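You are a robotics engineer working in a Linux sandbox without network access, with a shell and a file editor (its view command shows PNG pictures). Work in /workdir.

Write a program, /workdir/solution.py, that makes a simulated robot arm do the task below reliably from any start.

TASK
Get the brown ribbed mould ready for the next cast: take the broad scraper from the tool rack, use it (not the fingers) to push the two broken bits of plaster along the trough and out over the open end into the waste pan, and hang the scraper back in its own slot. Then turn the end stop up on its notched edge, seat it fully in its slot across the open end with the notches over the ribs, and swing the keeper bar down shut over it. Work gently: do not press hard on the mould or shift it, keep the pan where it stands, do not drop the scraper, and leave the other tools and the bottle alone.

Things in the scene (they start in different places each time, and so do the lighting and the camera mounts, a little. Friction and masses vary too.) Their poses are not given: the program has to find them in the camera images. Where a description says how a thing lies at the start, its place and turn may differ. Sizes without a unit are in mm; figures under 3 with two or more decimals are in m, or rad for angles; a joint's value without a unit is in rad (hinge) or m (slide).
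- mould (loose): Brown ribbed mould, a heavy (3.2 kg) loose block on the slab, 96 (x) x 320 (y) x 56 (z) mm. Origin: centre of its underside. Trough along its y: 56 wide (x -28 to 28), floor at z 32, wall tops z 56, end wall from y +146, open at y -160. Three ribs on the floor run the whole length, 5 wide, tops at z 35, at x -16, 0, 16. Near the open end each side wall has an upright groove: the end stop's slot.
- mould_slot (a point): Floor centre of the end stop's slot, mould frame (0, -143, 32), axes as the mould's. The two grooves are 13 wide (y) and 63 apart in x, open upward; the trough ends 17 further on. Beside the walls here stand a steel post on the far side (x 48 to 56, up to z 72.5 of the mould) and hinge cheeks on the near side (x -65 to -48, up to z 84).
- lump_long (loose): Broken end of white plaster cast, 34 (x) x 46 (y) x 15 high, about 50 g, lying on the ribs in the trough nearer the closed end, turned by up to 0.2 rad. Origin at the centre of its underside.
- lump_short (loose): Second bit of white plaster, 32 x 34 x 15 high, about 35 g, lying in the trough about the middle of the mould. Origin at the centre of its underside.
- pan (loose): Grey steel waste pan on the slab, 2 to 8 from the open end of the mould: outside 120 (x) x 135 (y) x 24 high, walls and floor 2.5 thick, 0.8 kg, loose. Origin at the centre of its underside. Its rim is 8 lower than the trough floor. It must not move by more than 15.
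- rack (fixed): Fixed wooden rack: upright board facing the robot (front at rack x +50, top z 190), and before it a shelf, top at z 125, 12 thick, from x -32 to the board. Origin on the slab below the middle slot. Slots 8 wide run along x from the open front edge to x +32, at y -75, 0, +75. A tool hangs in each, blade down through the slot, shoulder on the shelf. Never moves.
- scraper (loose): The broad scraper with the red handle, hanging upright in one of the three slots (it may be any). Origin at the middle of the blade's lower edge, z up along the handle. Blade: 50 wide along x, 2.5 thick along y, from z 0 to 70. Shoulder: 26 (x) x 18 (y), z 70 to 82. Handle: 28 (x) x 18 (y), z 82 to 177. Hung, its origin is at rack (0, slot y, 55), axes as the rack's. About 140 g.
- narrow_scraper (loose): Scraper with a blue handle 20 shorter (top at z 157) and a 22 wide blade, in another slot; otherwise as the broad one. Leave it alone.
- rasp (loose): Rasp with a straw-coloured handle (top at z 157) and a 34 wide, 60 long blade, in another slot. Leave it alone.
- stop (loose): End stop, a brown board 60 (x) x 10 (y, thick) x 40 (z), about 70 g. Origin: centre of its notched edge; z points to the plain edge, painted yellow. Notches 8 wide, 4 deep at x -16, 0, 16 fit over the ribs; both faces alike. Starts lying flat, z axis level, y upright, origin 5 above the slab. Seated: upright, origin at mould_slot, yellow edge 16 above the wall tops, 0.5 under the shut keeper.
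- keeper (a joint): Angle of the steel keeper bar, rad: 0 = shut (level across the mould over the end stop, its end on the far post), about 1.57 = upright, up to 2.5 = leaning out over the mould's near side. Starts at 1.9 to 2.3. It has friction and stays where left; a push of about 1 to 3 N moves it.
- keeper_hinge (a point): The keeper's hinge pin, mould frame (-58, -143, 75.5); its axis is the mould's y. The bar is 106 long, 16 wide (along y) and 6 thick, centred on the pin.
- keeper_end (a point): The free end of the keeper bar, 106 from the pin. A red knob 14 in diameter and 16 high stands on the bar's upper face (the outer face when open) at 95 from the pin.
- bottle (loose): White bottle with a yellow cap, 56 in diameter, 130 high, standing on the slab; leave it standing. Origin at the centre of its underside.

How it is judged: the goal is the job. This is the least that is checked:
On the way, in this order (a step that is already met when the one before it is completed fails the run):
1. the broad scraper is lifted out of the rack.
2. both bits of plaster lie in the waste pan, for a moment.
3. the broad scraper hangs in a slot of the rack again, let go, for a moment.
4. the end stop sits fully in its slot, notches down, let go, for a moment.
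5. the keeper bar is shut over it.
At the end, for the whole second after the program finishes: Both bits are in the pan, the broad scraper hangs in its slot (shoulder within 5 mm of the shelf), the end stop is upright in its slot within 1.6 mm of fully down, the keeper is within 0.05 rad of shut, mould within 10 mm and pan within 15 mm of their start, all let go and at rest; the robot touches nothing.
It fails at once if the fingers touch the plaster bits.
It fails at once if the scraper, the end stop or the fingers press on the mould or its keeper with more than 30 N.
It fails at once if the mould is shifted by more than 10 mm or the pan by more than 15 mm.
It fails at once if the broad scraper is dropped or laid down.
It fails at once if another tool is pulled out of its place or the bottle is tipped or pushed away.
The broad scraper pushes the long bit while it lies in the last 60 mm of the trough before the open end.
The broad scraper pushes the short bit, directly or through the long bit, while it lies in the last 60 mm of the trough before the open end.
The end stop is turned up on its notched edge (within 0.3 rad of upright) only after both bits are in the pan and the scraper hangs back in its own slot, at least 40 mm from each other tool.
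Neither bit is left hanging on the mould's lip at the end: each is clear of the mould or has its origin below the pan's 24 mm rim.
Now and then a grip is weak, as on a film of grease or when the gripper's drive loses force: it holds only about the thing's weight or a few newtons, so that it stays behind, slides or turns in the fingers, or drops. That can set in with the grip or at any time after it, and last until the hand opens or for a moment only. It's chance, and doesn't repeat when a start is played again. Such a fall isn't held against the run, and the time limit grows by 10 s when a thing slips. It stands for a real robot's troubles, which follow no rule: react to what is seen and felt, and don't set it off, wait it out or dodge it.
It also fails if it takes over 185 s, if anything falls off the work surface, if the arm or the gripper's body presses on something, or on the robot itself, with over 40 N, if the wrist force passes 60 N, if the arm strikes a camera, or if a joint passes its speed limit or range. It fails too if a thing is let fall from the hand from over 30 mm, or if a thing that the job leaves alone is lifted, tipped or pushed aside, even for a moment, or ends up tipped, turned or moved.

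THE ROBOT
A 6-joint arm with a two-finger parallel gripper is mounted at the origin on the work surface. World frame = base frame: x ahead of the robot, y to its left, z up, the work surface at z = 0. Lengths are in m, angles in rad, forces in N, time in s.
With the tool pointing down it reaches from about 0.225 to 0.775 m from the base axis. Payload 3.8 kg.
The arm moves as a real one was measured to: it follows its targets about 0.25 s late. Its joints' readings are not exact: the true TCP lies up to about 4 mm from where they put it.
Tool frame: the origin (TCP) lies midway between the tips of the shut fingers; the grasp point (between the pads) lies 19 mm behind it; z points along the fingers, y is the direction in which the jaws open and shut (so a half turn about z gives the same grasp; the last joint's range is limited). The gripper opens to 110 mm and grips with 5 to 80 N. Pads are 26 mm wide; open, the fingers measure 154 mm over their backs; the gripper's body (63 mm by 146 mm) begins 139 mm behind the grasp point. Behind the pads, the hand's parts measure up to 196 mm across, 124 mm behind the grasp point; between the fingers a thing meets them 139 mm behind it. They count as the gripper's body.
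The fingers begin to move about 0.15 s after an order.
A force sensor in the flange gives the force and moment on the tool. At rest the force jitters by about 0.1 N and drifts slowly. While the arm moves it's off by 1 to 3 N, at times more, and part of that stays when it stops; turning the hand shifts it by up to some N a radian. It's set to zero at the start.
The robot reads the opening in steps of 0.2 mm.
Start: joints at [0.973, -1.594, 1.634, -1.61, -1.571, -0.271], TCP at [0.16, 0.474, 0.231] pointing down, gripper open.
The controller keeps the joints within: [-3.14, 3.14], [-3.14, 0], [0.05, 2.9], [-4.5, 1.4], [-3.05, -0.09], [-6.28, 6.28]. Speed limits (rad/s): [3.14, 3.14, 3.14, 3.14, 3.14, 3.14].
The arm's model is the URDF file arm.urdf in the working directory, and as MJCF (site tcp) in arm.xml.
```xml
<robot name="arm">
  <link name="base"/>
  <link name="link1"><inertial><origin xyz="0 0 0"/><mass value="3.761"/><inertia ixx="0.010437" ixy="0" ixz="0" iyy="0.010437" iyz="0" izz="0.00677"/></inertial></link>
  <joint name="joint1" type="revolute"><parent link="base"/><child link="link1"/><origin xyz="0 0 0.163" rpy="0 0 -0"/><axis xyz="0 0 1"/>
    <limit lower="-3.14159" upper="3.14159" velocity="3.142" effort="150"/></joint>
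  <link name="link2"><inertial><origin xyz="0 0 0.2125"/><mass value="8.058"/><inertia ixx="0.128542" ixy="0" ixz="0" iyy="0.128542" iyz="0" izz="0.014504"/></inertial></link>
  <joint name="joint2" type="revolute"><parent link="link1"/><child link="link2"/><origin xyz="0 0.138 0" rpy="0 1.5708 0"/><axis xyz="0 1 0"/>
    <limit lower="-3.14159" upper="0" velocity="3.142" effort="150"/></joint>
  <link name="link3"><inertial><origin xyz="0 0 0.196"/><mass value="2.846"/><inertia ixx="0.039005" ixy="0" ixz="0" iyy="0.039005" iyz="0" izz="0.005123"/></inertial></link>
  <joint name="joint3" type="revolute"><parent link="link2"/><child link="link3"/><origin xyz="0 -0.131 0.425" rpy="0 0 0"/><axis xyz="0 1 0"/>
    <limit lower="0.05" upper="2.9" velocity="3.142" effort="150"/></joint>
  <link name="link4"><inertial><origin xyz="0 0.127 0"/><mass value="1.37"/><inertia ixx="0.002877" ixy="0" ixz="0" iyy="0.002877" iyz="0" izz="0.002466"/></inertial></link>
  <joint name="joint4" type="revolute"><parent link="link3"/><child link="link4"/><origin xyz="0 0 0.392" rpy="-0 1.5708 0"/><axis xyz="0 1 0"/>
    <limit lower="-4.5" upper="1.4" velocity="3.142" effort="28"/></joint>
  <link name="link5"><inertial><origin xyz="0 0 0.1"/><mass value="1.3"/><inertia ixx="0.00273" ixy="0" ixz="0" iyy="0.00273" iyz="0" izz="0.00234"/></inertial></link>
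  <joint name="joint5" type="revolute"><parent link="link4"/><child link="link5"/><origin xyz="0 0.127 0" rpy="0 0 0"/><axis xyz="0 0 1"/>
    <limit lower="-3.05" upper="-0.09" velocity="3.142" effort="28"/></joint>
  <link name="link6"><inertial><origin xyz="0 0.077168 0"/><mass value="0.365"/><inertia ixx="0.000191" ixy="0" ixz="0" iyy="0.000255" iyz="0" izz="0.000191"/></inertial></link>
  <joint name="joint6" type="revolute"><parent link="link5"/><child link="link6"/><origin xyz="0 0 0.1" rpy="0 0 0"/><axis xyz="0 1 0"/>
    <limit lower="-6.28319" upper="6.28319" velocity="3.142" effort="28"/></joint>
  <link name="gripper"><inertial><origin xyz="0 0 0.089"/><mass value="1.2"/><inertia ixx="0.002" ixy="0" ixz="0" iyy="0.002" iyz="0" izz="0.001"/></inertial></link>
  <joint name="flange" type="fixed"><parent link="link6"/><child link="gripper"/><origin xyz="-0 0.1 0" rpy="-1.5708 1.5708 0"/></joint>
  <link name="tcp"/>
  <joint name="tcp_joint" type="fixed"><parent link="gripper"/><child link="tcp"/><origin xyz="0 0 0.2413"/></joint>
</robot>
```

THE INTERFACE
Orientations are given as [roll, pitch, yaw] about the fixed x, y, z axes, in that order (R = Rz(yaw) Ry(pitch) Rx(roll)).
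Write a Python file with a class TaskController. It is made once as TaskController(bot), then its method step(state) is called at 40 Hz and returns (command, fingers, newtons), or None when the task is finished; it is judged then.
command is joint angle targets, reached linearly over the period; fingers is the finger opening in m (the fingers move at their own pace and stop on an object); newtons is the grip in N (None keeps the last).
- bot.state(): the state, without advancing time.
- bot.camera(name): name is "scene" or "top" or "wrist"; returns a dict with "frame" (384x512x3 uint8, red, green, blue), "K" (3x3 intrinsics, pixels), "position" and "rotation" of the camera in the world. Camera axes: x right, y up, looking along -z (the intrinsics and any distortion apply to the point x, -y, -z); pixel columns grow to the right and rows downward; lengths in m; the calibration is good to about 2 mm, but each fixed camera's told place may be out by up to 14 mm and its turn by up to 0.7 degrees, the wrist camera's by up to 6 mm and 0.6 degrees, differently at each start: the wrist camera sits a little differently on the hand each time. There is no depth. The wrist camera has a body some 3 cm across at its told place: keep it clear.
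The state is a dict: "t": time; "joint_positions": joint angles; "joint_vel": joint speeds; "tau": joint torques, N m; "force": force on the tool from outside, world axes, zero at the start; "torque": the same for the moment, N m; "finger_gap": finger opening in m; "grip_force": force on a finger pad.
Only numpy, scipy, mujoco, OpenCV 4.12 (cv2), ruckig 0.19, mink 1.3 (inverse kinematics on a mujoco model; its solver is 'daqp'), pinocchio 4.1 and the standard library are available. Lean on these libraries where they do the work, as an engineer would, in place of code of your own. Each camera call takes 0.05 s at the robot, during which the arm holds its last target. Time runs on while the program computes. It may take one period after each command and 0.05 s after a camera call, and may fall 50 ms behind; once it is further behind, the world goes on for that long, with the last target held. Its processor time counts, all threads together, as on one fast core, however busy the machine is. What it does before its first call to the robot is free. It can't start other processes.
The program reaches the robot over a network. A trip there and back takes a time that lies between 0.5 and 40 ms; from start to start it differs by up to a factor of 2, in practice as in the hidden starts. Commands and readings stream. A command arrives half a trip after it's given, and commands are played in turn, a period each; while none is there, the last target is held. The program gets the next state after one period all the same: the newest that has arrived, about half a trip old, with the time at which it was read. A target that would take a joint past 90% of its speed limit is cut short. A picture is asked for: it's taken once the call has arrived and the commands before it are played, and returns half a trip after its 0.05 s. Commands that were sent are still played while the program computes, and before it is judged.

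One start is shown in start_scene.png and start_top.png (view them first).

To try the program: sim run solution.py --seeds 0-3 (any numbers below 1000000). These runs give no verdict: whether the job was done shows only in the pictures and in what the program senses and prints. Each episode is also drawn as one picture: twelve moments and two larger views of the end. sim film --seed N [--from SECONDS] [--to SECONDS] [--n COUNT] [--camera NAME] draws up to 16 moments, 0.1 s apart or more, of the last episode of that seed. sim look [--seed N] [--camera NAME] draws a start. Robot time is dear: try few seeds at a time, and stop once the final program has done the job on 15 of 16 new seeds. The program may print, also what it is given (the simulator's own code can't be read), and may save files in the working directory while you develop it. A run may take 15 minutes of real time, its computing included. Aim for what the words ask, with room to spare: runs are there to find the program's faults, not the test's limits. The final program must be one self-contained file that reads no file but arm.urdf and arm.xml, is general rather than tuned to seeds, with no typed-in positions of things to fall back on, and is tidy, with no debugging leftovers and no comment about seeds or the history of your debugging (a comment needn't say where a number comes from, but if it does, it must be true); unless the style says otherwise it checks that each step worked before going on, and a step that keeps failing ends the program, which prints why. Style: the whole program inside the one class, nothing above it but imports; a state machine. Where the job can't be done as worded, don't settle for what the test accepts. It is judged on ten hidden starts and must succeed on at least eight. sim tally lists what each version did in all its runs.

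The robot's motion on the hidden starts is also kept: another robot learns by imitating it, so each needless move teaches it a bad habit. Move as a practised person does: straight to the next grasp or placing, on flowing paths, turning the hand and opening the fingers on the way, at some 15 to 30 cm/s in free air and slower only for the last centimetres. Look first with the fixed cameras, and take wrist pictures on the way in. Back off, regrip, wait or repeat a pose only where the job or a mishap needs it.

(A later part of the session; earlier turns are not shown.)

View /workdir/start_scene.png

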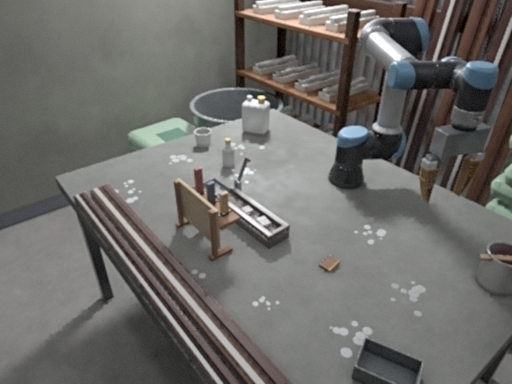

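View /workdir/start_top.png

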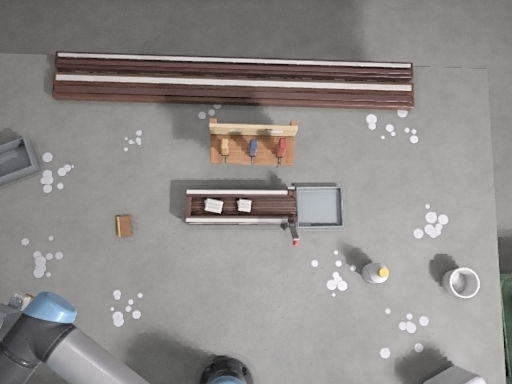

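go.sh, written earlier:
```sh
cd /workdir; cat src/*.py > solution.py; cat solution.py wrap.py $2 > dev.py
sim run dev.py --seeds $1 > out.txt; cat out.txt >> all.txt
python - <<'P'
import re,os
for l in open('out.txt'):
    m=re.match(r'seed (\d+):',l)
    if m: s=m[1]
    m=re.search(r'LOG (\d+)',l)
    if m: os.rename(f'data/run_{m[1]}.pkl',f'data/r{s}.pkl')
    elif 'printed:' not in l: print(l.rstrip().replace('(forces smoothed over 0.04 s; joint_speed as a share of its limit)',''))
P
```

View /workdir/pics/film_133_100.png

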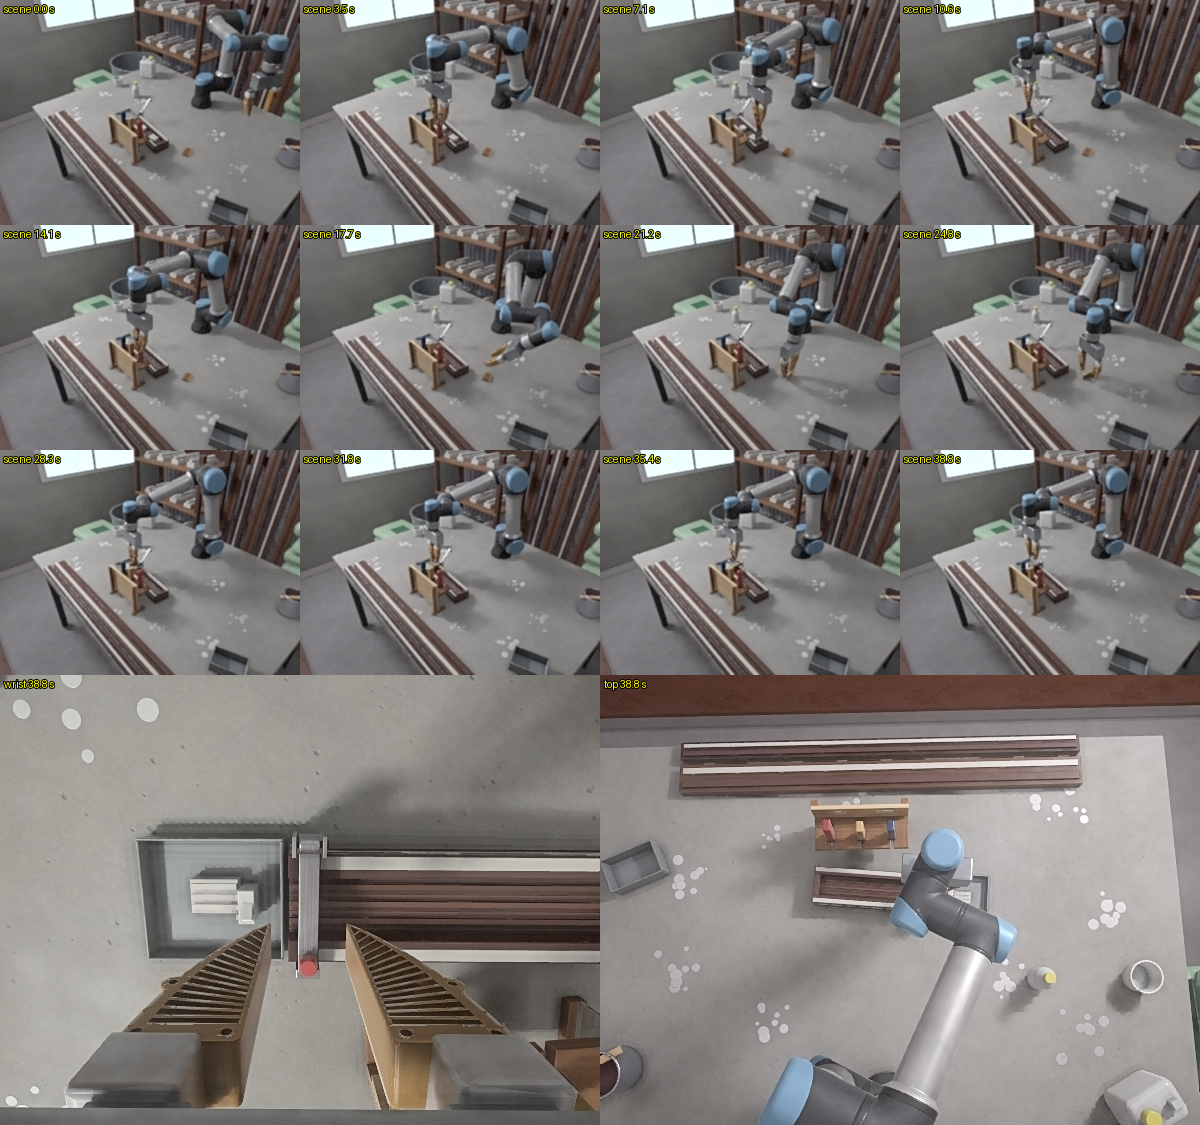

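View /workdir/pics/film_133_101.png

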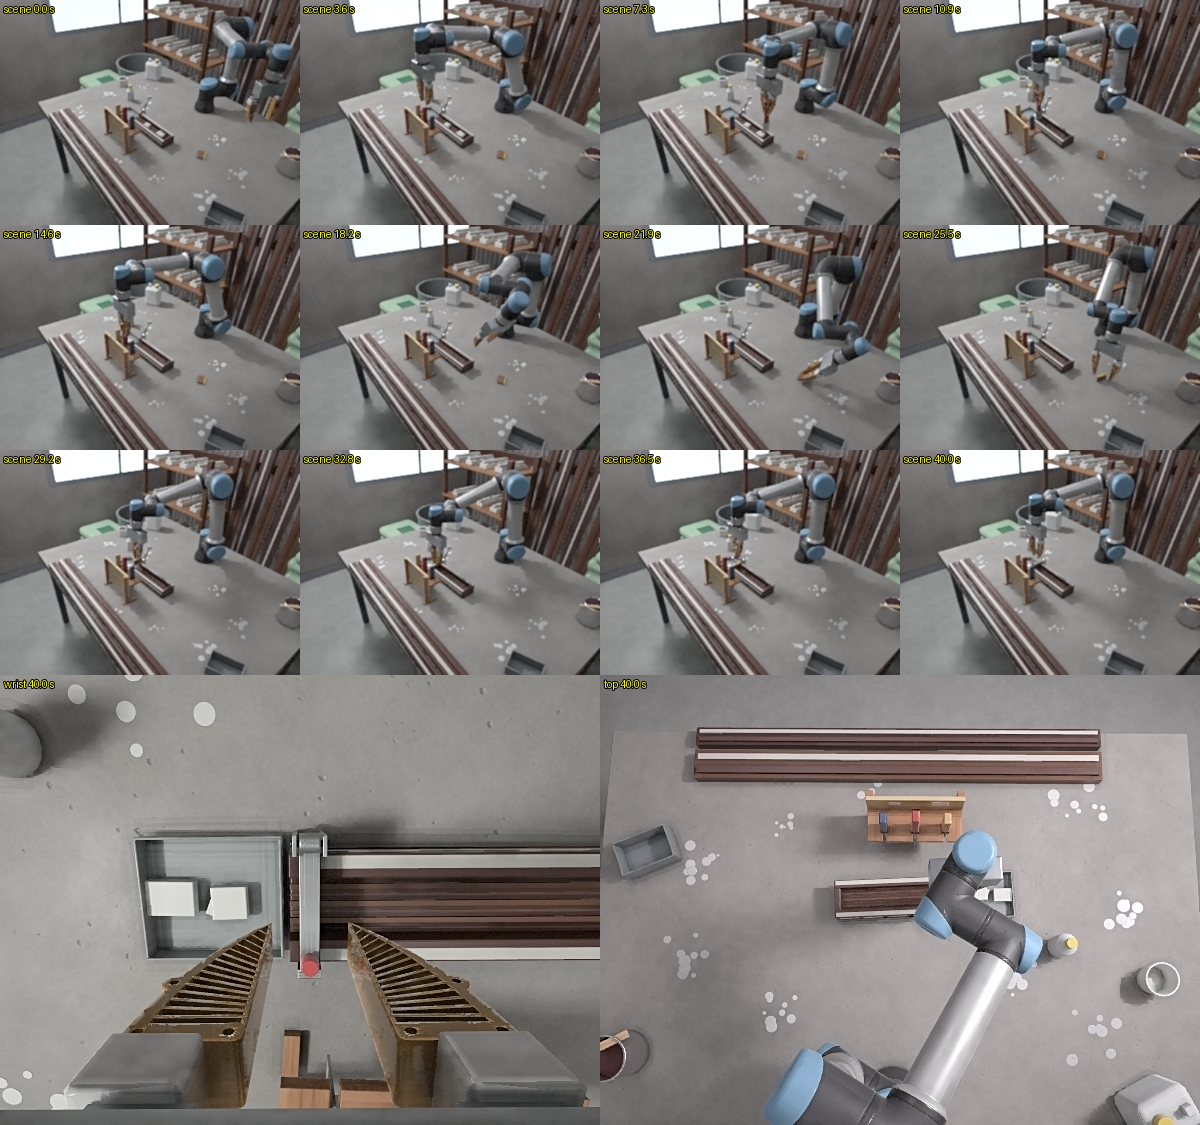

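```bash
cd /workdir && md5sum solution.py; sim run solution.py --seeds 200-203 2>&1 | grep -v -e leak -e nanobind | sed 's/(forces smoothed.*limit)//' | tee final1.txt
cat > ends.py <<'P'
import sys,glob,cv2,numpy as np,os
rows=[]
for s in sys.argv[1:]:
    f=max(glob.glob(f'pics/film_*_{s}.png'),key=os.path.getmtime);im=cv2.imread(f)
    r=np.hstack([im[775:1025,100:450],im[745:995,760:1110],cv2.resize(im[60:185,70:220],None,fx=2,fy=2)]).copy()
    cv2.putText(r,s,(5,20),0,.7,(0,255,255),2);rows.append(r)
cv2.imwrite('m.png',np.vstack(rows))
P
python ends.py 200 201 202 203
```

View /workdir/m.png

```text
ee1fb9249dbbe571a50e042db0c33705  solution.py
seed 200: ran (38.95 s)
  peaks : {'wrist_N': 10.95, 'joint_speed': 0.68}
  printed:
    37.6 s: the mould is ready
seed 201: ran (39.86 s)
  peaks : {'wrist_N': 7.5, 'joint_speed': 0.67}
  printed:
    38.5 s: the mould is ready
seed 202: ran (38.51 s)
  peaks : {'wrist_N': 11.05, 'joint_speed': 0.67}
  printed:
    37.1 s: the mould is ready
seed 203: ran (39.25 s)
  peaks : {'wrist_N': 9.83, 'joint_speed': 0.65}
  printed:
    37.8 s: the mould is ready
seed 200 drawn, picture: /workdir/pics/film_137_200.png
seed 201 drawn, picture: /workdir/pics/film_137_201.png
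seed 202 drawn, picture: /workdir/pics/film_137_202.png
seed 203 drawn, picture: /workdir/pics/film_137_203.png
4 run
```

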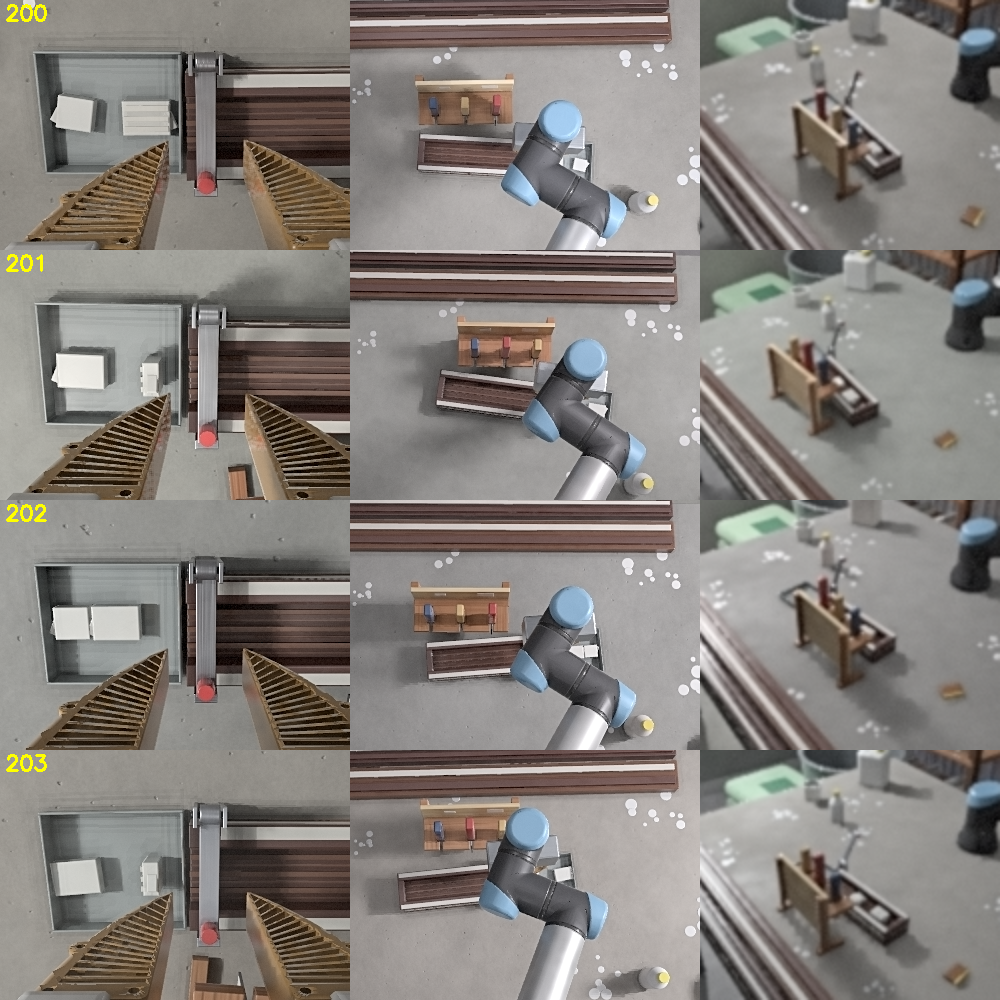

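```bash
cd /workdir && md5sum solution.py; sim run solution.py --seeds 204-209 2>&1 | grep -v -e leak -e nanobind -e drawn | sed 's/(forces smoothed.*limit)//' | tee final2.txt; python ends.py 204 205 206 207 208 209
```

View /workdir/m.png

```text
ee1fb9249dbbe571a50e042db0c33705  solution.py
seed 204: ran (39.33 s)
  peaks : {'wrist_N': 8.94, 'joint_speed': 0.66}
  printed:
    37.9 s: the mould is ready
seed 205: ran (38.67 s)
  peaks : {'wrist_N': 12.03, 'joint_speed': 0.65}
  printed:
    37.3 s: the mould is ready
seed 206: ran (45.08 s)
  peaks : {'wrist_N': 8.64, 'joint_speed': 0.72}
  printed:
    5.3 s: the grip on the scraper is weak; trying again
    43.7 s: the mould is ready
seed 207: ran (57.7 s)
  peaks : {'wrist_N': 10.28, 'joint_speed': 0.67}
  printed:
    /workdir/solution.py:1037: RuntimeWarning: invalid value encountered in log
      step = gaussian_filter1d(np.log(colours + 20) @ weights, 4, order=1)
    30.8 s: the end stop does not go down its slot; trying again
    34.3 s: the end stop does not go down its slot; trying again
    56.3 s: giving up: cannot see the keeper's knob
seed 208: ran (44.12 s)
  peaks : {'wrist_N': 9.52, 'joint_speed': 0.67}
  printed:
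    27.8 s: the end stop slipped out of the fingers; trying again
    42.7 s: the mould is ready
seed 209: ran (40.29 s)
  peaks : {'wrist_N': 9.2, 'joint_speed': 0.67}
  printed:
    38.9 s: the mould is ready
6 run
```

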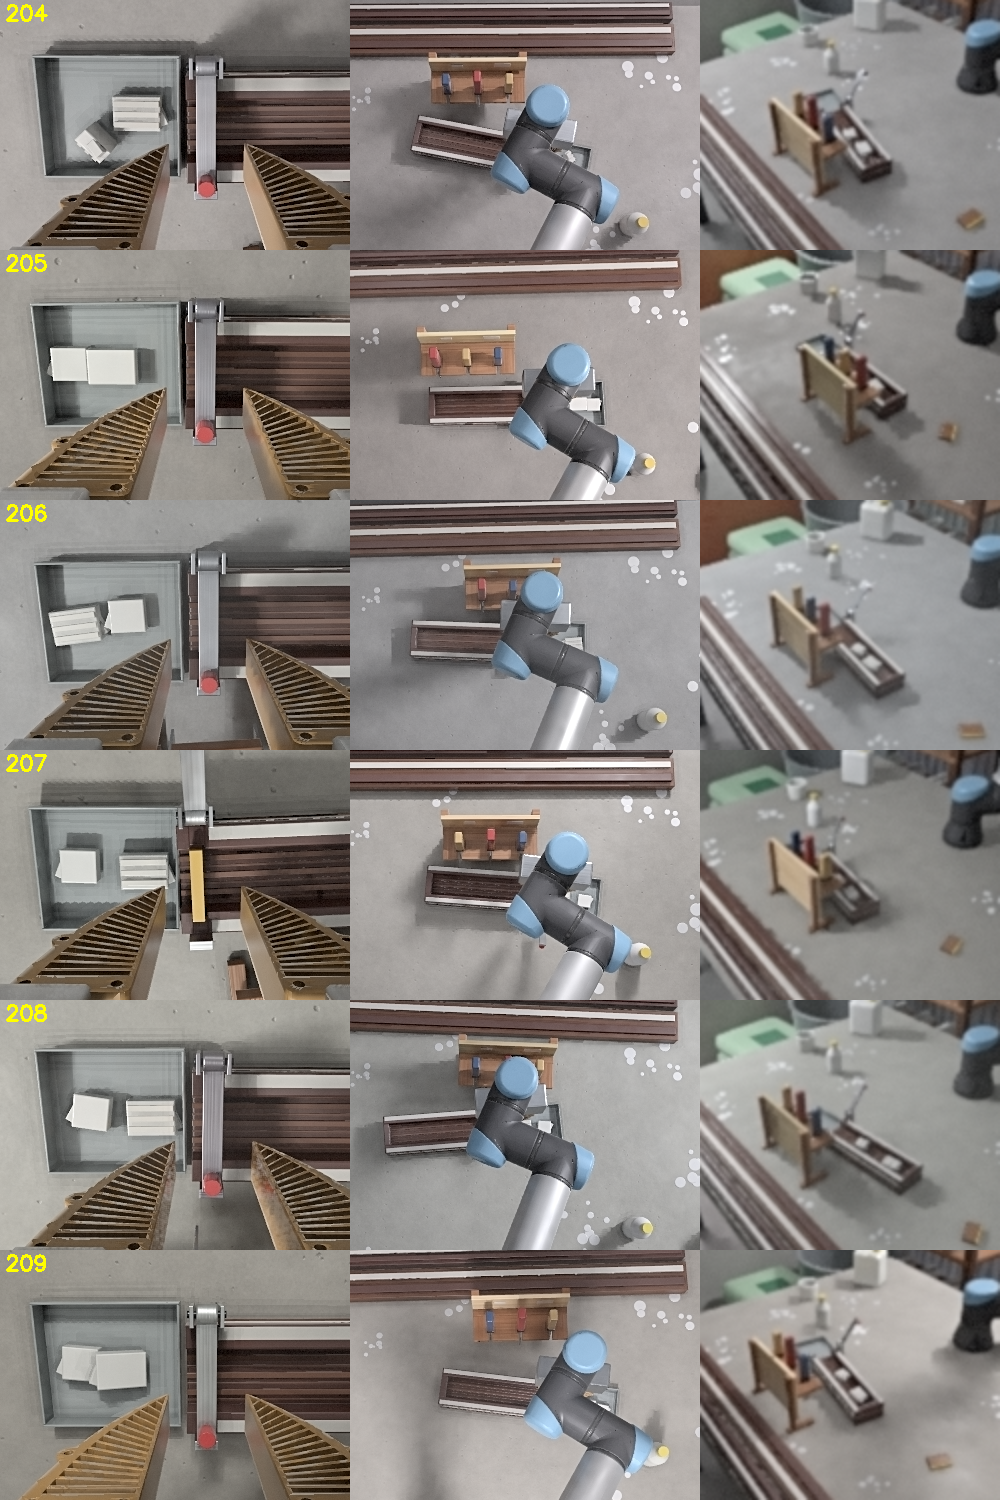

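```bash
cd /workdir && cp $(ls -t pics/film_*_207.png | head -1) f207.png; sim film --seed 207 --from 26 --to 56 --n 16 --camera wrist 2>&1 | tail -1; cat wrap.py show.py
```

```text
picture: /workdir/pics/part_1_207.png

import pickle, time, traceback, hashlib
Base=TaskController
class TaskController(Base):
    def __init__(s,bot):
        s.L=[];s.P=[];s.F=[];super().__init__(bot)
    def look(s,name):
        v=super().look(name)
        s.P.append(dict(name=name,t=s.state['t'],st=s.running.__name__,rgb=v.rgb,K=v.K,pose=v.pose,hand=getattr(v,'hand',None),clear=v.clear,state=s.state,
           att={k:(None if getattr(s,k,None) is None else np.array(getattr(s,k))) for k in('mould','rack','berth','stop','held','slab','twist','mount','told_mount','keeper','scraper')}))
        return v
    def fit(s,view,pose,model,doubt,passes):
        r=super().fit(view,pose,model,doubt,passes);s.F.append((len(s.P)-1,r[0].copy(),r[1],s.project(view,s.apply(r[0],model[0])),passes[0][0]));return r
    def step(s,st):
        try: r=super().step(st)
        except Exception: print(traceback.format_exc());r=None
        s.L.append((st,s.running.__name__,s.goal-s.remaining(),s.opening))
        if r is None or len(s.L)%10==0:
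            if not hasattr(s,'f'):
                s.tag='%d'%(time.time()*1e4%1e9);print('LOG',s.tag);s.f=open(f'data/run_{s.tag}.pkl','wb');s.n=[0,0,0]
            for p in s.P[s.n[1]:]: p['rgb']=cv2.convertScaleAbs(p['rgb']);p['clear']=p['clear']>0
            pickle.dump((s.L[s.n[0]:],s.P[s.n[1]:],s.F[s.n[2]:]),s.f);s.f.flush();s.n=[len(s.L),len(s.P),len(s.F)]
        return r
from kin import *
import sys
from types import SimpleNamespace as NS
def load(s):
    L=[];P=[];F=[];f=open(f'data/r{s}.pkl','rb')
    while True:
        try: a,b,c=pickle.load(f)
        except Exception: return L,P,F
        L+=a;P+=b;F+=c
def ctl(p):
    import glob;g={};exec(''.join(open(f).read() for f in sorted(glob.glob('src/*.py'))),g);c=g['TaskController'](None);c.__dict__.update({k:(v if v is None else v.copy()) for k,v in p['att'].items()});c.state=p['state']
    return c,NS(rgb=np.float32(p['rgb']),K=p['K'],pose=p['pose'],hand=p['hand'],clear=np.float32(p['clear']))
p6=lambda T:np.r_[T[:3,3]*1e3,R.from_matrix(T[:3,:3]).as_euler('ZYX')*1e3].round(1)
def grid(ims,n=4):
    ims=ims+[ims[0]*0]*(-len(ims)%n);cv2.imwrite('m.png',np.vstack([np.hstack(ims[i:i+n]) for i in range(0,len(ims),n)]))
if __name__=='__main__':
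    L,P,F=load(sys.argv[1]);ims=[];a=int(sys.argv[2]) if len(sys.argv)>2 else 2;b=int(sys.argv[3]) if len(sys.argv)>3 else 99
    for i,p in list(enumerate(P))[a:b]:
        im=p['rgb'][...,::-1].copy();cv2.putText(im,f"{i} {p['t']:.1f} {p['st']}",(5,378),0,.55,(0,255,255),1)
        for j,T,sh,uv,tone in F:
            if j==i:
                print(i,p['st'],tone,p6(T),round(sh,2),'twist %.4f'%p['att']['twist'])
                for u in uv.round().astype(int):
                    if 0<=u[0]<512 and 0<=u[1]<384: im[u[1],u[0]]=(0,255,0)
        ims.append(im)
    grid(ims)
```

View /workdir/pics/part_1_207.png

```bash
cd /workdir && bash go.sh 207; python show.py 207 2 99 2>&1 | grep -v leak
```

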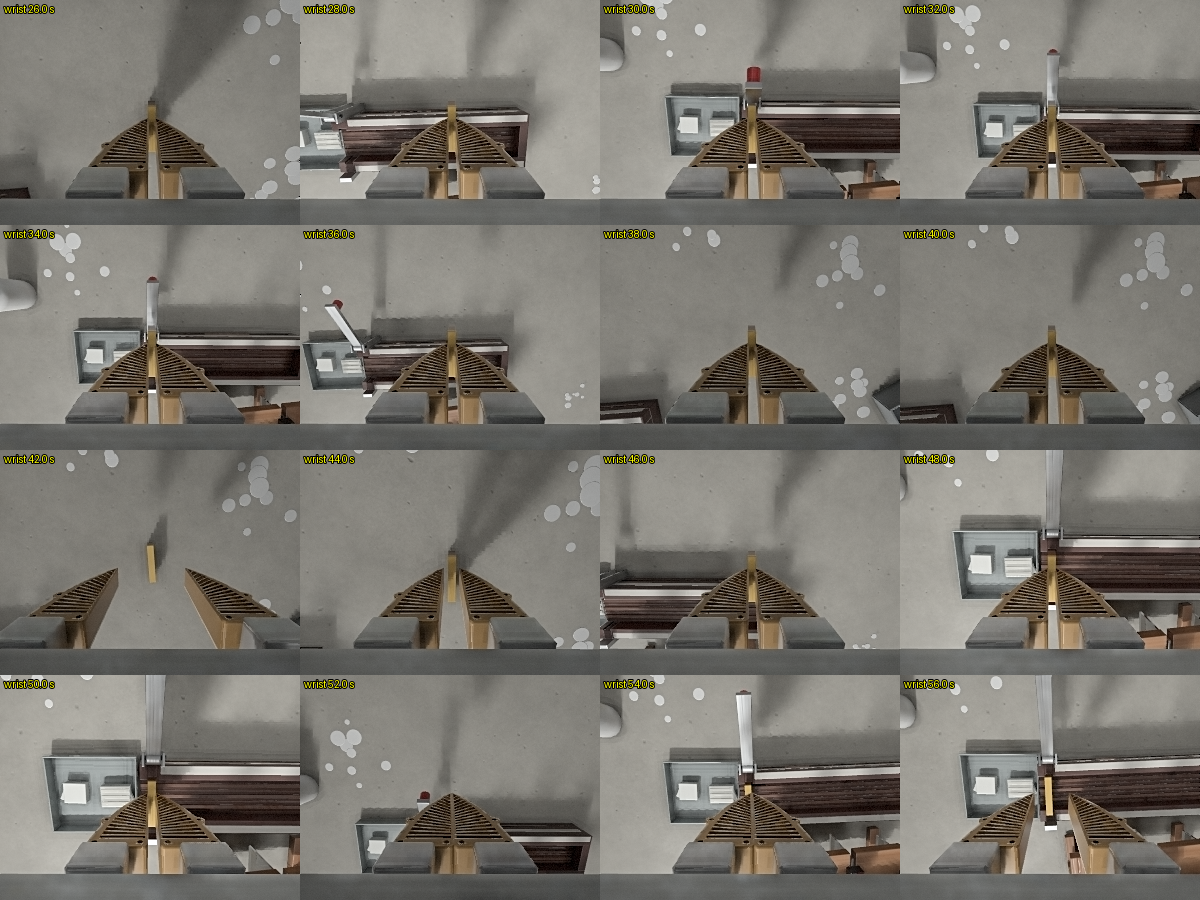

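```text
seed 207: ran (57.7 s)
  peaks : {'wrist_N': 10.28, 'joint_speed': 0.67}
    /workdir/dev.py:1037: RuntimeWarning: invalid value encountered in log
      step = gaussian_filter1d(np.log(colours + 20) @ weights, 4, order=1)
    30.8 s: the end stop does not go down its slot; trying again
    34.3 s: the end stop does not go down its slot; trying again
    56.3 s: giving up: cannot see the keeper's knob
1 run
2 reach_rack white [ 547.7  -41.4    0.  -114.1    0.     0. ] 0.85 twist 0.0160
2 reach_rack white [ 548.2  -36.6    0.  -114.1    0.     0. ] 1.0 twist 0.0160
2 reach_rack white [ 548.4  -36.6    0.  -114.3    0.     0. ] 0.84 twist 0.0160
2 reach_rack white [ 548.4  -36.6    0.  -114.3    0.     0. ] 1.0 twist 0.0160
2 reach_rack white [ 548.2  -36.6    0.1 -114.2    0.     0. ] 0.88 twist 0.0160
3 reach_rack white [ 548.4  -36.6    0.1 -114.3    0.     0. ] 0.98 twist 0.0160
3 reach_rack white [ 548.4  -36.4    0.1 -114.3    0.     0. ] 1.0 twist 0.0160
3 reach_rack white [ 548.3  -36.4   -0.2 -114.3    0.     0. ] 1.0 twist 0.0160
3 reach_rack warm [636.8 -45.6  -0.2  -1.5   0.    0. ] 0.75 twist 0.0160
3 reach_rack None [637.2 -45.7  -0.2  -8.3   0.    0. ] 0.71 twist 0.0160
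4 grip_scraper white [ 548.3  -36.4   -0.2 -114.4    0.     0. ] 0.98 twist 0.0160
4 grip_scraper white [ 548.3  -36.1   -0.2 -114.4    0.     0. ] 1.0 twist 0.0160
4 grip_scraper white [ 548.2  -36.1   -0.3 -114.5    0.     0. ] 1.0 twist 0.0160
4 grip_scraper warm [637.  -45.3  -0.3   1.3   0.    0. ] 0.99 twist 0.0160
4 grip_scraper None [637.5 -45.4  -0.3  -8.3   0.    0. ] 0.76 twist 0.0160
6 enter_trough white [ 548.3  -36.1   -0.3 -114.5    0.     0. ] 0.82 twist 0.0160
6 enter_trough white [ 548.2  -36.6   -0.3 -114.5    0.     0. ] 0.83 twist 0.0160
6 enter_trough white [ 548.   -36.4    0.2 -114.7    0.     0. ] 0.85 twist 0.0160
7 push_bits white [ 548.2  -36.4    0.2 -113.9    0.     0. ] 0.74 twist 0.0157
7 push_bits white [ 548.2  -36.3    0.2 -113.9    0.     0. ] 1.0 twist 0.0157
7 push_bits white [ 548.   -36.3   -0.  -114.     0.     0. ] 0.83 twist 0.0157
11 pick_stop tan [  454.3   331.      5.    285.3     0.  -1570.8] 0.59 twist 0.0158
12 pick_stop tan [  454.3   330.5     4.    286.6     0.  -1570.8] 0.66 twist 0.0158
14 regrip_stop tan [ 450.9  347.7   -1.  -212.7    0.     0. ] 0.51 twist 0.0158
15 seat_stop white [ 548.   -36.3   -0.  -114.     0.     0. ] 0.6 twist 0.0158
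15 seat_stop white [ 548.   -35.8   -0.  -114.     0.     0. ] 0.33 twist 0.0158
15 seat_stop white [ 547.8  -35.9    0.2 -114.3    0.     0. ] 0.55 twist 0.0158
16 seat_stop white [ 547.2  -35.8    0.2 -125.3    0.     0. ] 0.67 twist 0.0168
16 seat_stop white [ 547.2  -36.     0.2 -125.3    0.     0. ] 0.12 twist 0.0168
16 seat_stop white [ 547.3  -36.    -0.4 -125.4    0.     0. ] 0.59 twist 0.0168
18 find_stop tan [ 415.8  355.6   -1.  -121.3    0.     0. ] 0.78 twist 0.0181
19 regrip_stop tan [ 415.8  355.5   -1.  -126.3    0.     0. ] 0.88 twist 0.0181
20 seat_stop white [ 547.6  -36.1   -0.4 -127.     0.     0. ] 0.61 twist 0.0181
20 seat_stop white [ 547.7  -35.8   -0.4 -127.     0.     0. ] 0.33 twist 0.0181
20 seat_stop white [ 547.4  -35.8    0.3 -126.7    0.     0. ] 0.55 twist 0.0181
```

```bash
cd /workdir && cat > t20.py <<'P'
from show import *
L,P,F=load(207)
for i,p in enumerate(P):
    a=p['att']
    if i>=13: print(i,round(p['t'],1),p['st'],'mould',p6(a['mould']),'held',None if a['held'] is None else p6(a['held']),'tw %.4f'%a['twist'],'hand',p6(p['hand']))
c,v=ctl(P[15])
for st,n,g,o in L[::6]:
    if 28<st['t']<35 or 47<st['t']<53:
        c.state=st;print(round(st['t'],2),n,(g*1e3).round(1),p6(c.hand())[:4],np.round(st['force'],1),round(st['grip_force'],1))
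P
python t20.py 2>&1 | grep -v leak; python show.py 207 15 23 >/dev/null 2>&1
```

View /workdir/m.png

```text
13 23.4 stand_stop mould [ 548.   -36.3   -0.  -114.     0.     0. ] held None tw 0.0158 hand [  448.5   343.9    17.9  1361.2  -785.5 -3139.8]
14 25.1 regrip_stop mould [ 548.   -36.3   -0.  -114.     0.     0. ] held None tw 0.0158 hand [  450.1   348.4    23.8   -20.7   -90.3 -3127.2]
15 29.0 seat_stop mould [ 548.   -36.3   -0.  -114.     0.     0. ] held [   0.     0.    27.     0.     0.  3141.6] tw 0.0158 hand [  531.6  -177.5    89.7  -114.4     0.3 -3141.4]
16 31.5 seat_stop mould [ 548.   -35.9    0.2 -115.3    0.     0. ] held [  51.1    0.    80.9    0.     0.  3141.6] tw 0.0168 hand [ 480.9 -172.1  143.1 -115.4   -0.1 3141.5]
17 34.3 seat_stop mould [ 547.5  -36.    -0.4 -126.8    0.     0. ] held [  53.7    0.   120.8    0.     0.  3141.6] tw 0.0181 hand [  476.1  -171.1   148.8  -126.8     0.1 -3141.5]
18 42.4 find_stop mould [ 547.5  -36.    -0.4 -126.8    0.     0. ] held None tw 0.0181 hand [  419.9   354.5   108.1  -133.7    -0.2 -3141.5]
19 43.4 regrip_stop mould [ 547.5  -36.    -0.4 -126.8    0.     0. ] held None tw 0.0181 hand [  416.3   355.7    52.2  -121.6    -0.1 -3141.5]
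20 47.3 seat_stop mould [ 547.5  -36.    -0.4 -126.8    0.     0. ] held [   0.     0.    27.1    0.     0.  3141.6] tw 0.0181 hand [  529.2  -177.     89.4  -126.9     0.4 -3141.4]
21 50.5 seat_stop mould [ 547.5  -35.8    0.3 -127.5    0.     0. ] held None tw 0.0189 hand [  529.7  -177.7    62.1  -127.5     0.5 -3141.3]
22 56.3 finish mould [ 547.5  -35.8    0.3 -127.5    0.     0. ] held None tw 0.0189 hand [ 531.1 -177.9  124.  -127.5   -0.3 3141.5]
28.09 regrip_stop [ 520.2 -103.4  106.8 -128.1    0.     0. ] [ 508.7  -18.5  106.7 -144. ] [-1.6  3.1 -0.8] 20.0
28.24 regrip_stop [ 526.4 -143.8  106.9 -120.5    0.     0. ] [ 515.1  -59.9  106.8 -136.2] [-2.3  3.7 -1. ] 20.0
28.39 seat_stop [ 530.6 -170.7  106.5 -115.5    0.     0. ] [ 521.4 -101.2  107.  -128.5] [-1.   3.1 -0.8] 20.0
28.54 seat_stop [ 531.7 -178.3   97.2 -114.1    0.     0. ] [ 526.8 -138.2  106.9 -121.9] [-1.4  3.1 -0.1] 20.0
28.69 seat_stop [ 531.7 -178.4   88.3 -114.     0.     0. ] [ 530.1 -162.8  104.1 -117.6] [-2.   2.3 -0.2] 20.0
28.84 seat_stop [ 531.7 -178.4   88.  -114.     0.     0. ] [ 531.2 -173.3   96.4 -115.4] [-1.9  3.1 -0.8] 20.0
28.99 seat_stop [ 531.7 -178.4   88.  -114.     0.     0. ] [ 531.5 -176.8   90.8 -114.5] [-2.2  3.4 -1.1] 20.0
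29.24 seat_stop [ 528.8 -177.5   89.7 -115.3    0.     0. ] [ 531.7 -178.2   88.3 -114.1] [-1.9  3.7 -0.6] 20.0
29.39 seat_stop [ 519.2 -176.4   98.2 -115.3    0.     0. ] [ 531.  -178.1   88.3 -114. ] [-1.8  2.9 -0.8] 20.0
29.54 seat_stop [ 508.9 -175.3  107.3 -115.3    0.     0. ] [ 526.5 -177.4   91.7 -114.1] [-1.5  3.  -1.4] 20.0
29.69 seat_stop [ 498.7 -174.1  116.4 -115.3    0.     0. ] [ 518.5 -176.4   98.8 -114.2] [-1.6  2.7 -1.2] 20.0
29.84 seat_stop [ 488.4 -172.9  125.5 -115.3    0.     0. ] [ 509.  -175.3  107.3 -114.3] [-1.5  2.4 -1.2] 20.0
29.99 seat_stop [ 481.2 -172.1  131.4 -115.3    0.     0. ] [ 499.5 -174.3  116.5 -114.3] [ 3.7  1.8 -0.7] 20.0
30.14 seat_stop [ 480.8 -172.   127.9 -115.3    0.     0. ] [ 490.1 -173.3  125.  -114.3] [1.5 2.4 0.6] 20.0
30.29 seat_stop [ 480.8 -172.   123.4 -115.3    0.     0. ] [ 484.2 -172.6  128.4 -114.3] [0.  2.8 0. ] 20.0
30.44 seat_stop [ 480.8 -172.   118.9 -115.3    0.     0. ] [ 482.  -172.3  126.8 -114.4] [-0.3  2.5  0.5] 20.0
30.59 seat_stop [ 480.8 -172.   117.4 -115.3    0.     0. ] [ 481.3 -172.2  123.3 -114.3] [-0.8  2.7  1.2] 20.0
30.74 seat_stop [ 480.8 -172.   116.5 -115.3    0.     0. ] [ 481.1 -172.1  120.  -114.3] [0.6 3.4 3.6] 20.0
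30.89 seat_stop [ 481.2 -172.1  123.6 -115.3    0.     0. ] [ 481.7 -172.3  118.7 -114.2] [3.  3.1 6.7] 20.0
31.04 seat_stop [ 480.9 -172.1  138.1 -115.3    0.     0. ] [ 481.4 -172.1  119.9 -114.2] [-0.3  3.1  0.4] 20.0
31.19 seat_stop [ 480.8 -172.   145.1 -115.3    0.     0. ] [ 481.  -172.1  126.6 -114.3] [-2.2  3.  -1.2] 20.0
31.34 seat_stop [ 480.8 -172.   145.1 -115.3    0.     0. ] [ 481.  -172.2  136.8 -114.4] [-2.   3.3 -0.8] 20.0
31.49 seat_stop [ 480.8 -172.   145.1 -115.4    0.     0. ] [ 480.9 -172.1  142.3 -114.3] [-1.9  3.1 -0.9] 20.0
31.74 seat_stop [ 478.8 -171.5  146.6 -124.4    0.     0. ] [ 480.8 -172.   144.7 -114.2] [-1.7  3.2 -1.2] 20.0
31.89 seat_stop [ 477.4 -171.3  158.7 -126.8    0.     0. ] [ 480.2 -171.8  145.  -116.1] [-1.7  3.  -1.2] 20.0
32.04 seat_stop [ 476.5 -171.2  171.4 -126.8    0.     0. ] [ 478.7 -171.5  149.7 -120.8] [-2.1  2.8 -1.6] 20.0
32.19 seat_stop [ 476.2 -171.1  171.9 -126.8    0.     0. ] [ 477.6 -171.3  159.5 -123.2] [-2.1  3.2 -1.4] 20.0
32.34 seat_stop [ 476.2 -171.1  165.6 -126.8    0.     0. ] [ 476.9 -171.3  168.1 -124. ] [-1.6  2.9 -0.1] 20.0
32.49 seat_stop [ 476.2 -171.1  159.3 -126.8    0.     0. ] [ 476.4 -171.2  168.8 -124.3] [-2.4  3.1 -0.9] 20.0
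32.64 seat_stop [ 476.2 -171.1  156.9 -126.8    0.     0. ] [ 476.3 -171.1  164.8 -124.3] [-1.8  2.9 -0.8] 20.0
32.79 seat_stop [ 476.2 -171.1  156.  -126.8    0.     0. ] [ 476.1 -171.1  160.2 -124.4] [-1.7  3.1 -0.8] 20.0
32.94 seat_stop [ 476.2 -171.1  155.1 -126.8    0.     0. ] [ 476.1 -171.1  157.7 -124.4] [-2.2  2.8 -0.5] 20.0
33.09 seat_stop [ 476.2 -171.1  154.2 -126.8    0.     0. ] [ 476.1 -171.1  156.2 -124.4] [-1.9  2.9 -0.4] 20.0
33.24 seat_stop [ 476.2 -171.1  153.3 -126.8    0.     0. ] [ 476.1 -171.1  155.1 -124.4] [-1.7  2.8 -0.8] 20.0
33.39 seat_stop [ 476.2 -171.1  152.4 -126.8    0.     0. ] [ 476.1 -171.1  154.2 -124.4] [-1.8  3.3 -0.9] 20.0
33.54 seat_stop [ 476.2 -171.1  151.5 -126.8    0.     0. ] [ 476.1 -171.1  153.3 -124.4] [-1.7  3.1 -0.5] 20.0
33.69 seat_stop [ 476.2 -171.1  150.6 -126.8    0.     0. ] [ 476.1 -171.1  152.4 -124.4] [-1.6  3.2 -0.7] 20.0
33.84 seat_stop [ 476.2 -171.1  149.7 -126.8    0.     0. ] [ 476.1 -171.1  151.5 -124.4] [-1.8  3.2 -0.4] 20.0
33.99 seat_stop [ 476.2 -171.1  148.8 -126.8    0.     0. ] [ 476.1 -171.1  150.6 -124.4] [-1.7  2.9 -0.2] 20.0
34.14 seat_stop [ 476.2 -171.1  148.5 -126.8    0.     0. ] [ 476.1 -171.1  149.7 -124.4] [-1.7  3.  -0.3] 20.0
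34.29 put_stop_back [ 476.2 -171.1  148.5 -126.8    0.     0. ] [ 476.1 -171.1  148.9 -124.4] [-1.7  3.1 -0.4] 20.0
34.53 put_stop_back [ 479.1 -171.5  153.8 -126.8    0.     0. ] [ 476.1 -171.1  148.5 -124.4] [-1.7  3.1 -0.5] 20.0
34.68 put_stop_back [ 488.9 -172.7  172.  -126.8    0.     0. ] [ 476.8 -171.1  149.6 -124.4] [-2.4  3.  -1.3] 20.0
34.83 put_stop_back [ 496.8 -173.7  186.4 -126.8    0.     0. ] [ 481.2 -171.7  157.8 -124.5] [-2.3  3.4 -1.7] 20.0
34.98 put_stop_back [ 496.9 -167.8  188.2 -127.7    0.     0. ] [ 489.2 -172.9  172.  -124.4] [-2.   3.3 -0.9] 20.0
47.02 seat_stop [ 529.4 -177.9   87.8 -126.8    0.     0. ] [ 527.3 -165.3  102.8 -124.9] [-1.7  2.9  0.1] 20.0
47.17 seat_stop [ 529.4 -177.9   87.7 -126.8    0.     0. ] [ 528.7 -173.9   94.9 -124.7] [-2.   3.1 -0.2] 20.0
47.32 seat_stop [ 529.4 -177.9   87.7 -126.8    0.     0. ] [ 529.1 -176.6   90.1 -124.5] [-2.   3.3 -0.6] 20.0
47.57 seat_stop [ 529.8 -177.7   86.7 -127.5    0.     0. ] [ 529.3 -177.7   88.  -124.3] [-1.8  2.9 -0.7] 20.0
47.72 seat_stop [ 529.8 -177.7   84.9 -127.5    0.     0. ] [ 529.6 -177.7   87.5 -124.2] [-2.   2.8 -0.4] 20.0
47.87 seat_stop [ 529.8 -177.7   83.1 -127.5    0.     0. ] [ 529.7 -177.7   86.4 -124.3] [-2.2  2.6 -0.5] 20.0
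48.02 seat_stop [ 529.8 -177.7   81.3 -127.5    0.     0. ] [ 529.7 -177.7   84.8 -124.3] [-2.2  2.9 -0.7] 20.0
48.17 seat_stop [ 529.8 -177.7   79.5 -127.5    0.     0. ] [ 529.7 -177.7   83.1 -124.3] [-1.9  2.9 -0.9] 20.0
48.32 seat_stop [ 529.8 -177.7   77.5 -127.5    0.     0. ] [ 529.7 -177.7   81.3 -124.3] [-1.6  3.  -1. ] 20.0
48.47 seat_stop [ 529.8 -177.7   73.2 -127.5    0.     0. ] [ 529.7 -177.7   79.5 -124.3] [-2.1  3.3 -0.5] 20.0
48.62 seat_stop [ 529.8 -177.7   68.7 -127.5    0.     0. ] [ 529.8 -177.7   76.8 -124.3] [-1.6  3.1 -0.6] 20.0
48.77 seat_stop [ 529.8 -177.7   64.2 -127.5    0.     0. ] [ 529.8 -177.7   73.  -124.3] [-1.9  3.5 -0.4] 20.0
48.92 seat_stop [ 529.8 -177.7   61.  -127.5    0.     0. ] [ 529.8 -177.7   68.8 -124.3] [-1.6  3.3 -0.6] 20.0
49.07 seat_stop [ 529.8 -177.7   60.1 -127.5    0.     0. ] [ 529.7 -177.7   64.6 -124.3] [-2.1  3.2 -0.7] 20.0
49.22 seat_stop [ 529.8 -177.7   59.2 -127.5    0.     0. ] [ 529.7 -177.7   61.9 -124.3] [-1.8  2.9 -0.9] 20.0
49.37 seat_stop [ 529.8 -177.7   58.3 -127.5    0.     0. ] [ 529.7 -177.7   60.4 -124.3] [-1.7  3.1 -0.1] 20.0
49.52 seat_stop [ 529.8 -177.7   57.4 -127.5    0.     0. ] [ 529.7 -177.7   59.3 -124.3] [-1.5  3.1 -0.6] 20.0
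49.67 seat_stop [ 529.8 -177.7   56.5 -127.5    0.     0. ] [ 529.7 -177.7   58.3 -124.3] [-1.8  2.8 -0.4] 20.0
49.82 seat_stop [ 529.8 -177.7   58.  -127.5    0.     0. ] [ 530.  -177.8   57.9 -124.3] [-3.7  4.   8.5] 20.0
49.97 seat_stop [ 529.8 -177.7   58.  -127.5    0.     0. ] [ 530.1 -177.9   57.9 -124.3] [-1.8  3.5  4.8] 15.8
50.12 seat_stop [ 529.8 -177.7   58.  -127.5    0.     0. ] [ 529.9 -177.8   57.9 -124.3] [-1.9  3.   0.1] 0.0
50.27 seat_stop [ 529.8 -177.7   61.9 -127.5    0.     0. ] [ 529.8 -177.7   58.  -124.3] [-1.9  3.2  0.1] 0.0
50.42 seat_stop [ 529.8 -177.7   79.1 -127.5    0.     0. ] [ 529.8 -177.7   58.8 -124.3] [-1.8  3.4 -0.4] 0.0
50.67 shut_keeper [ 528.9 -176.2   93.5 -127.5    0.     0. ] [ 530.  -177.8   73.3 -124.3] [-1.5  2.5  0.2] 0.0
50.82 shut_keeper [ 521.5 -163.8  105.6 -127.5    0.     0. ] [ 529.7 -177.5   82.7 -124.4] [-1.2  3.  -0.5] 0.0
50.97 shut_keeper [ 508.7 -142.4  124.7 -127.5    0.     0. ] [ 527.1 -173.2   93.2 -124.5] [-1.6  2.3 -0.7] 0.0
51.12 shut_keeper [ 495.4 -126.1  138.5 -127.5    0.     0. ] [ 519.6 -160.4  107.4 -124.6] [-1.1  2.7 -0.6] 0.0
51.27 shut_keeper [ 471.9 -119.9  139.3 -127.5    0.     0. ] [ 508.8 -143.1  123.8 -124.3] [-1.2  2.8  0.3] 0.0
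51.42 shut_keeper [ 435.  -115.1  135.2 -127.5    0.     0. ] [ 493.2 -129.9  134.5 -124.1] [-1.   3.5  0.6] 0.0
51.57 shut_keeper [ 402.5 -111.1  131.6 -127.5    0.     0. ] [ 467.7 -122.   137.2 -124. ] [-0.6  3.1 -0.2] 0.0
51.72 shut_keeper [ 388.7 -118.1  130.1 -127.5    0.     0. ] [ 435.2 -116.5  135.6 -124.2] [-1.8  2.7 -0.1] 0.0
51.87 shut_keeper [ 387.6 -140.8  130.  -127.5    0.     0. ] [ 408.5 -114.8  133.  -124.1] [-3.1  3.5  0.4] 0.0
52.02 shut_keeper [ 387.5 -157.5  130.  -127.5    0.     0. ] [ 395.  -124.1  131.2 -124.1] [-2.2  4.4 -0.4] 0.0
52.17 shut_keeper [ 392.9 -160.2  130.2 -127.5    0.     0. ] [ 390.2 -140.8  130.4 -124.4] [-1.8  2.9 -0.1] 0.0
52.32 shut_keeper [ 408.4 -162.1  135.1 -127.5    0.     0. ] [ 390.2 -152.1  130.2 -124.2] [0.4 8.5 2. ] 3.1
52.47 shut_keeper [ 420.9 -163.8  141.5 -127.5    0.     0. ] [ 396.4 -157.9  131.5 -124.3] [-4.1  7.5  1.3] 2.2
52.62 shut_keeper [ 434.2 -165.5  144.6 -127.5    0.     0. ] [ 408.2 -161.3  136.  -124.3] [-2.3  3.5 -0. ] 0.1
52.77 shut_keeper [ 446.7 -167.1  146.6 -127.5    0.     0. ] [ 420.6 -163.7  140.7 -124.4] [-3.   3.6  0.2] 0.0
52.92 shut_keeper [ 459.9 -168.7  147.2 -127.5    0.     0. ] [ 433.6 -165.5  144.1 -124.3] [-2.   3.  -0.6] 0.0
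```

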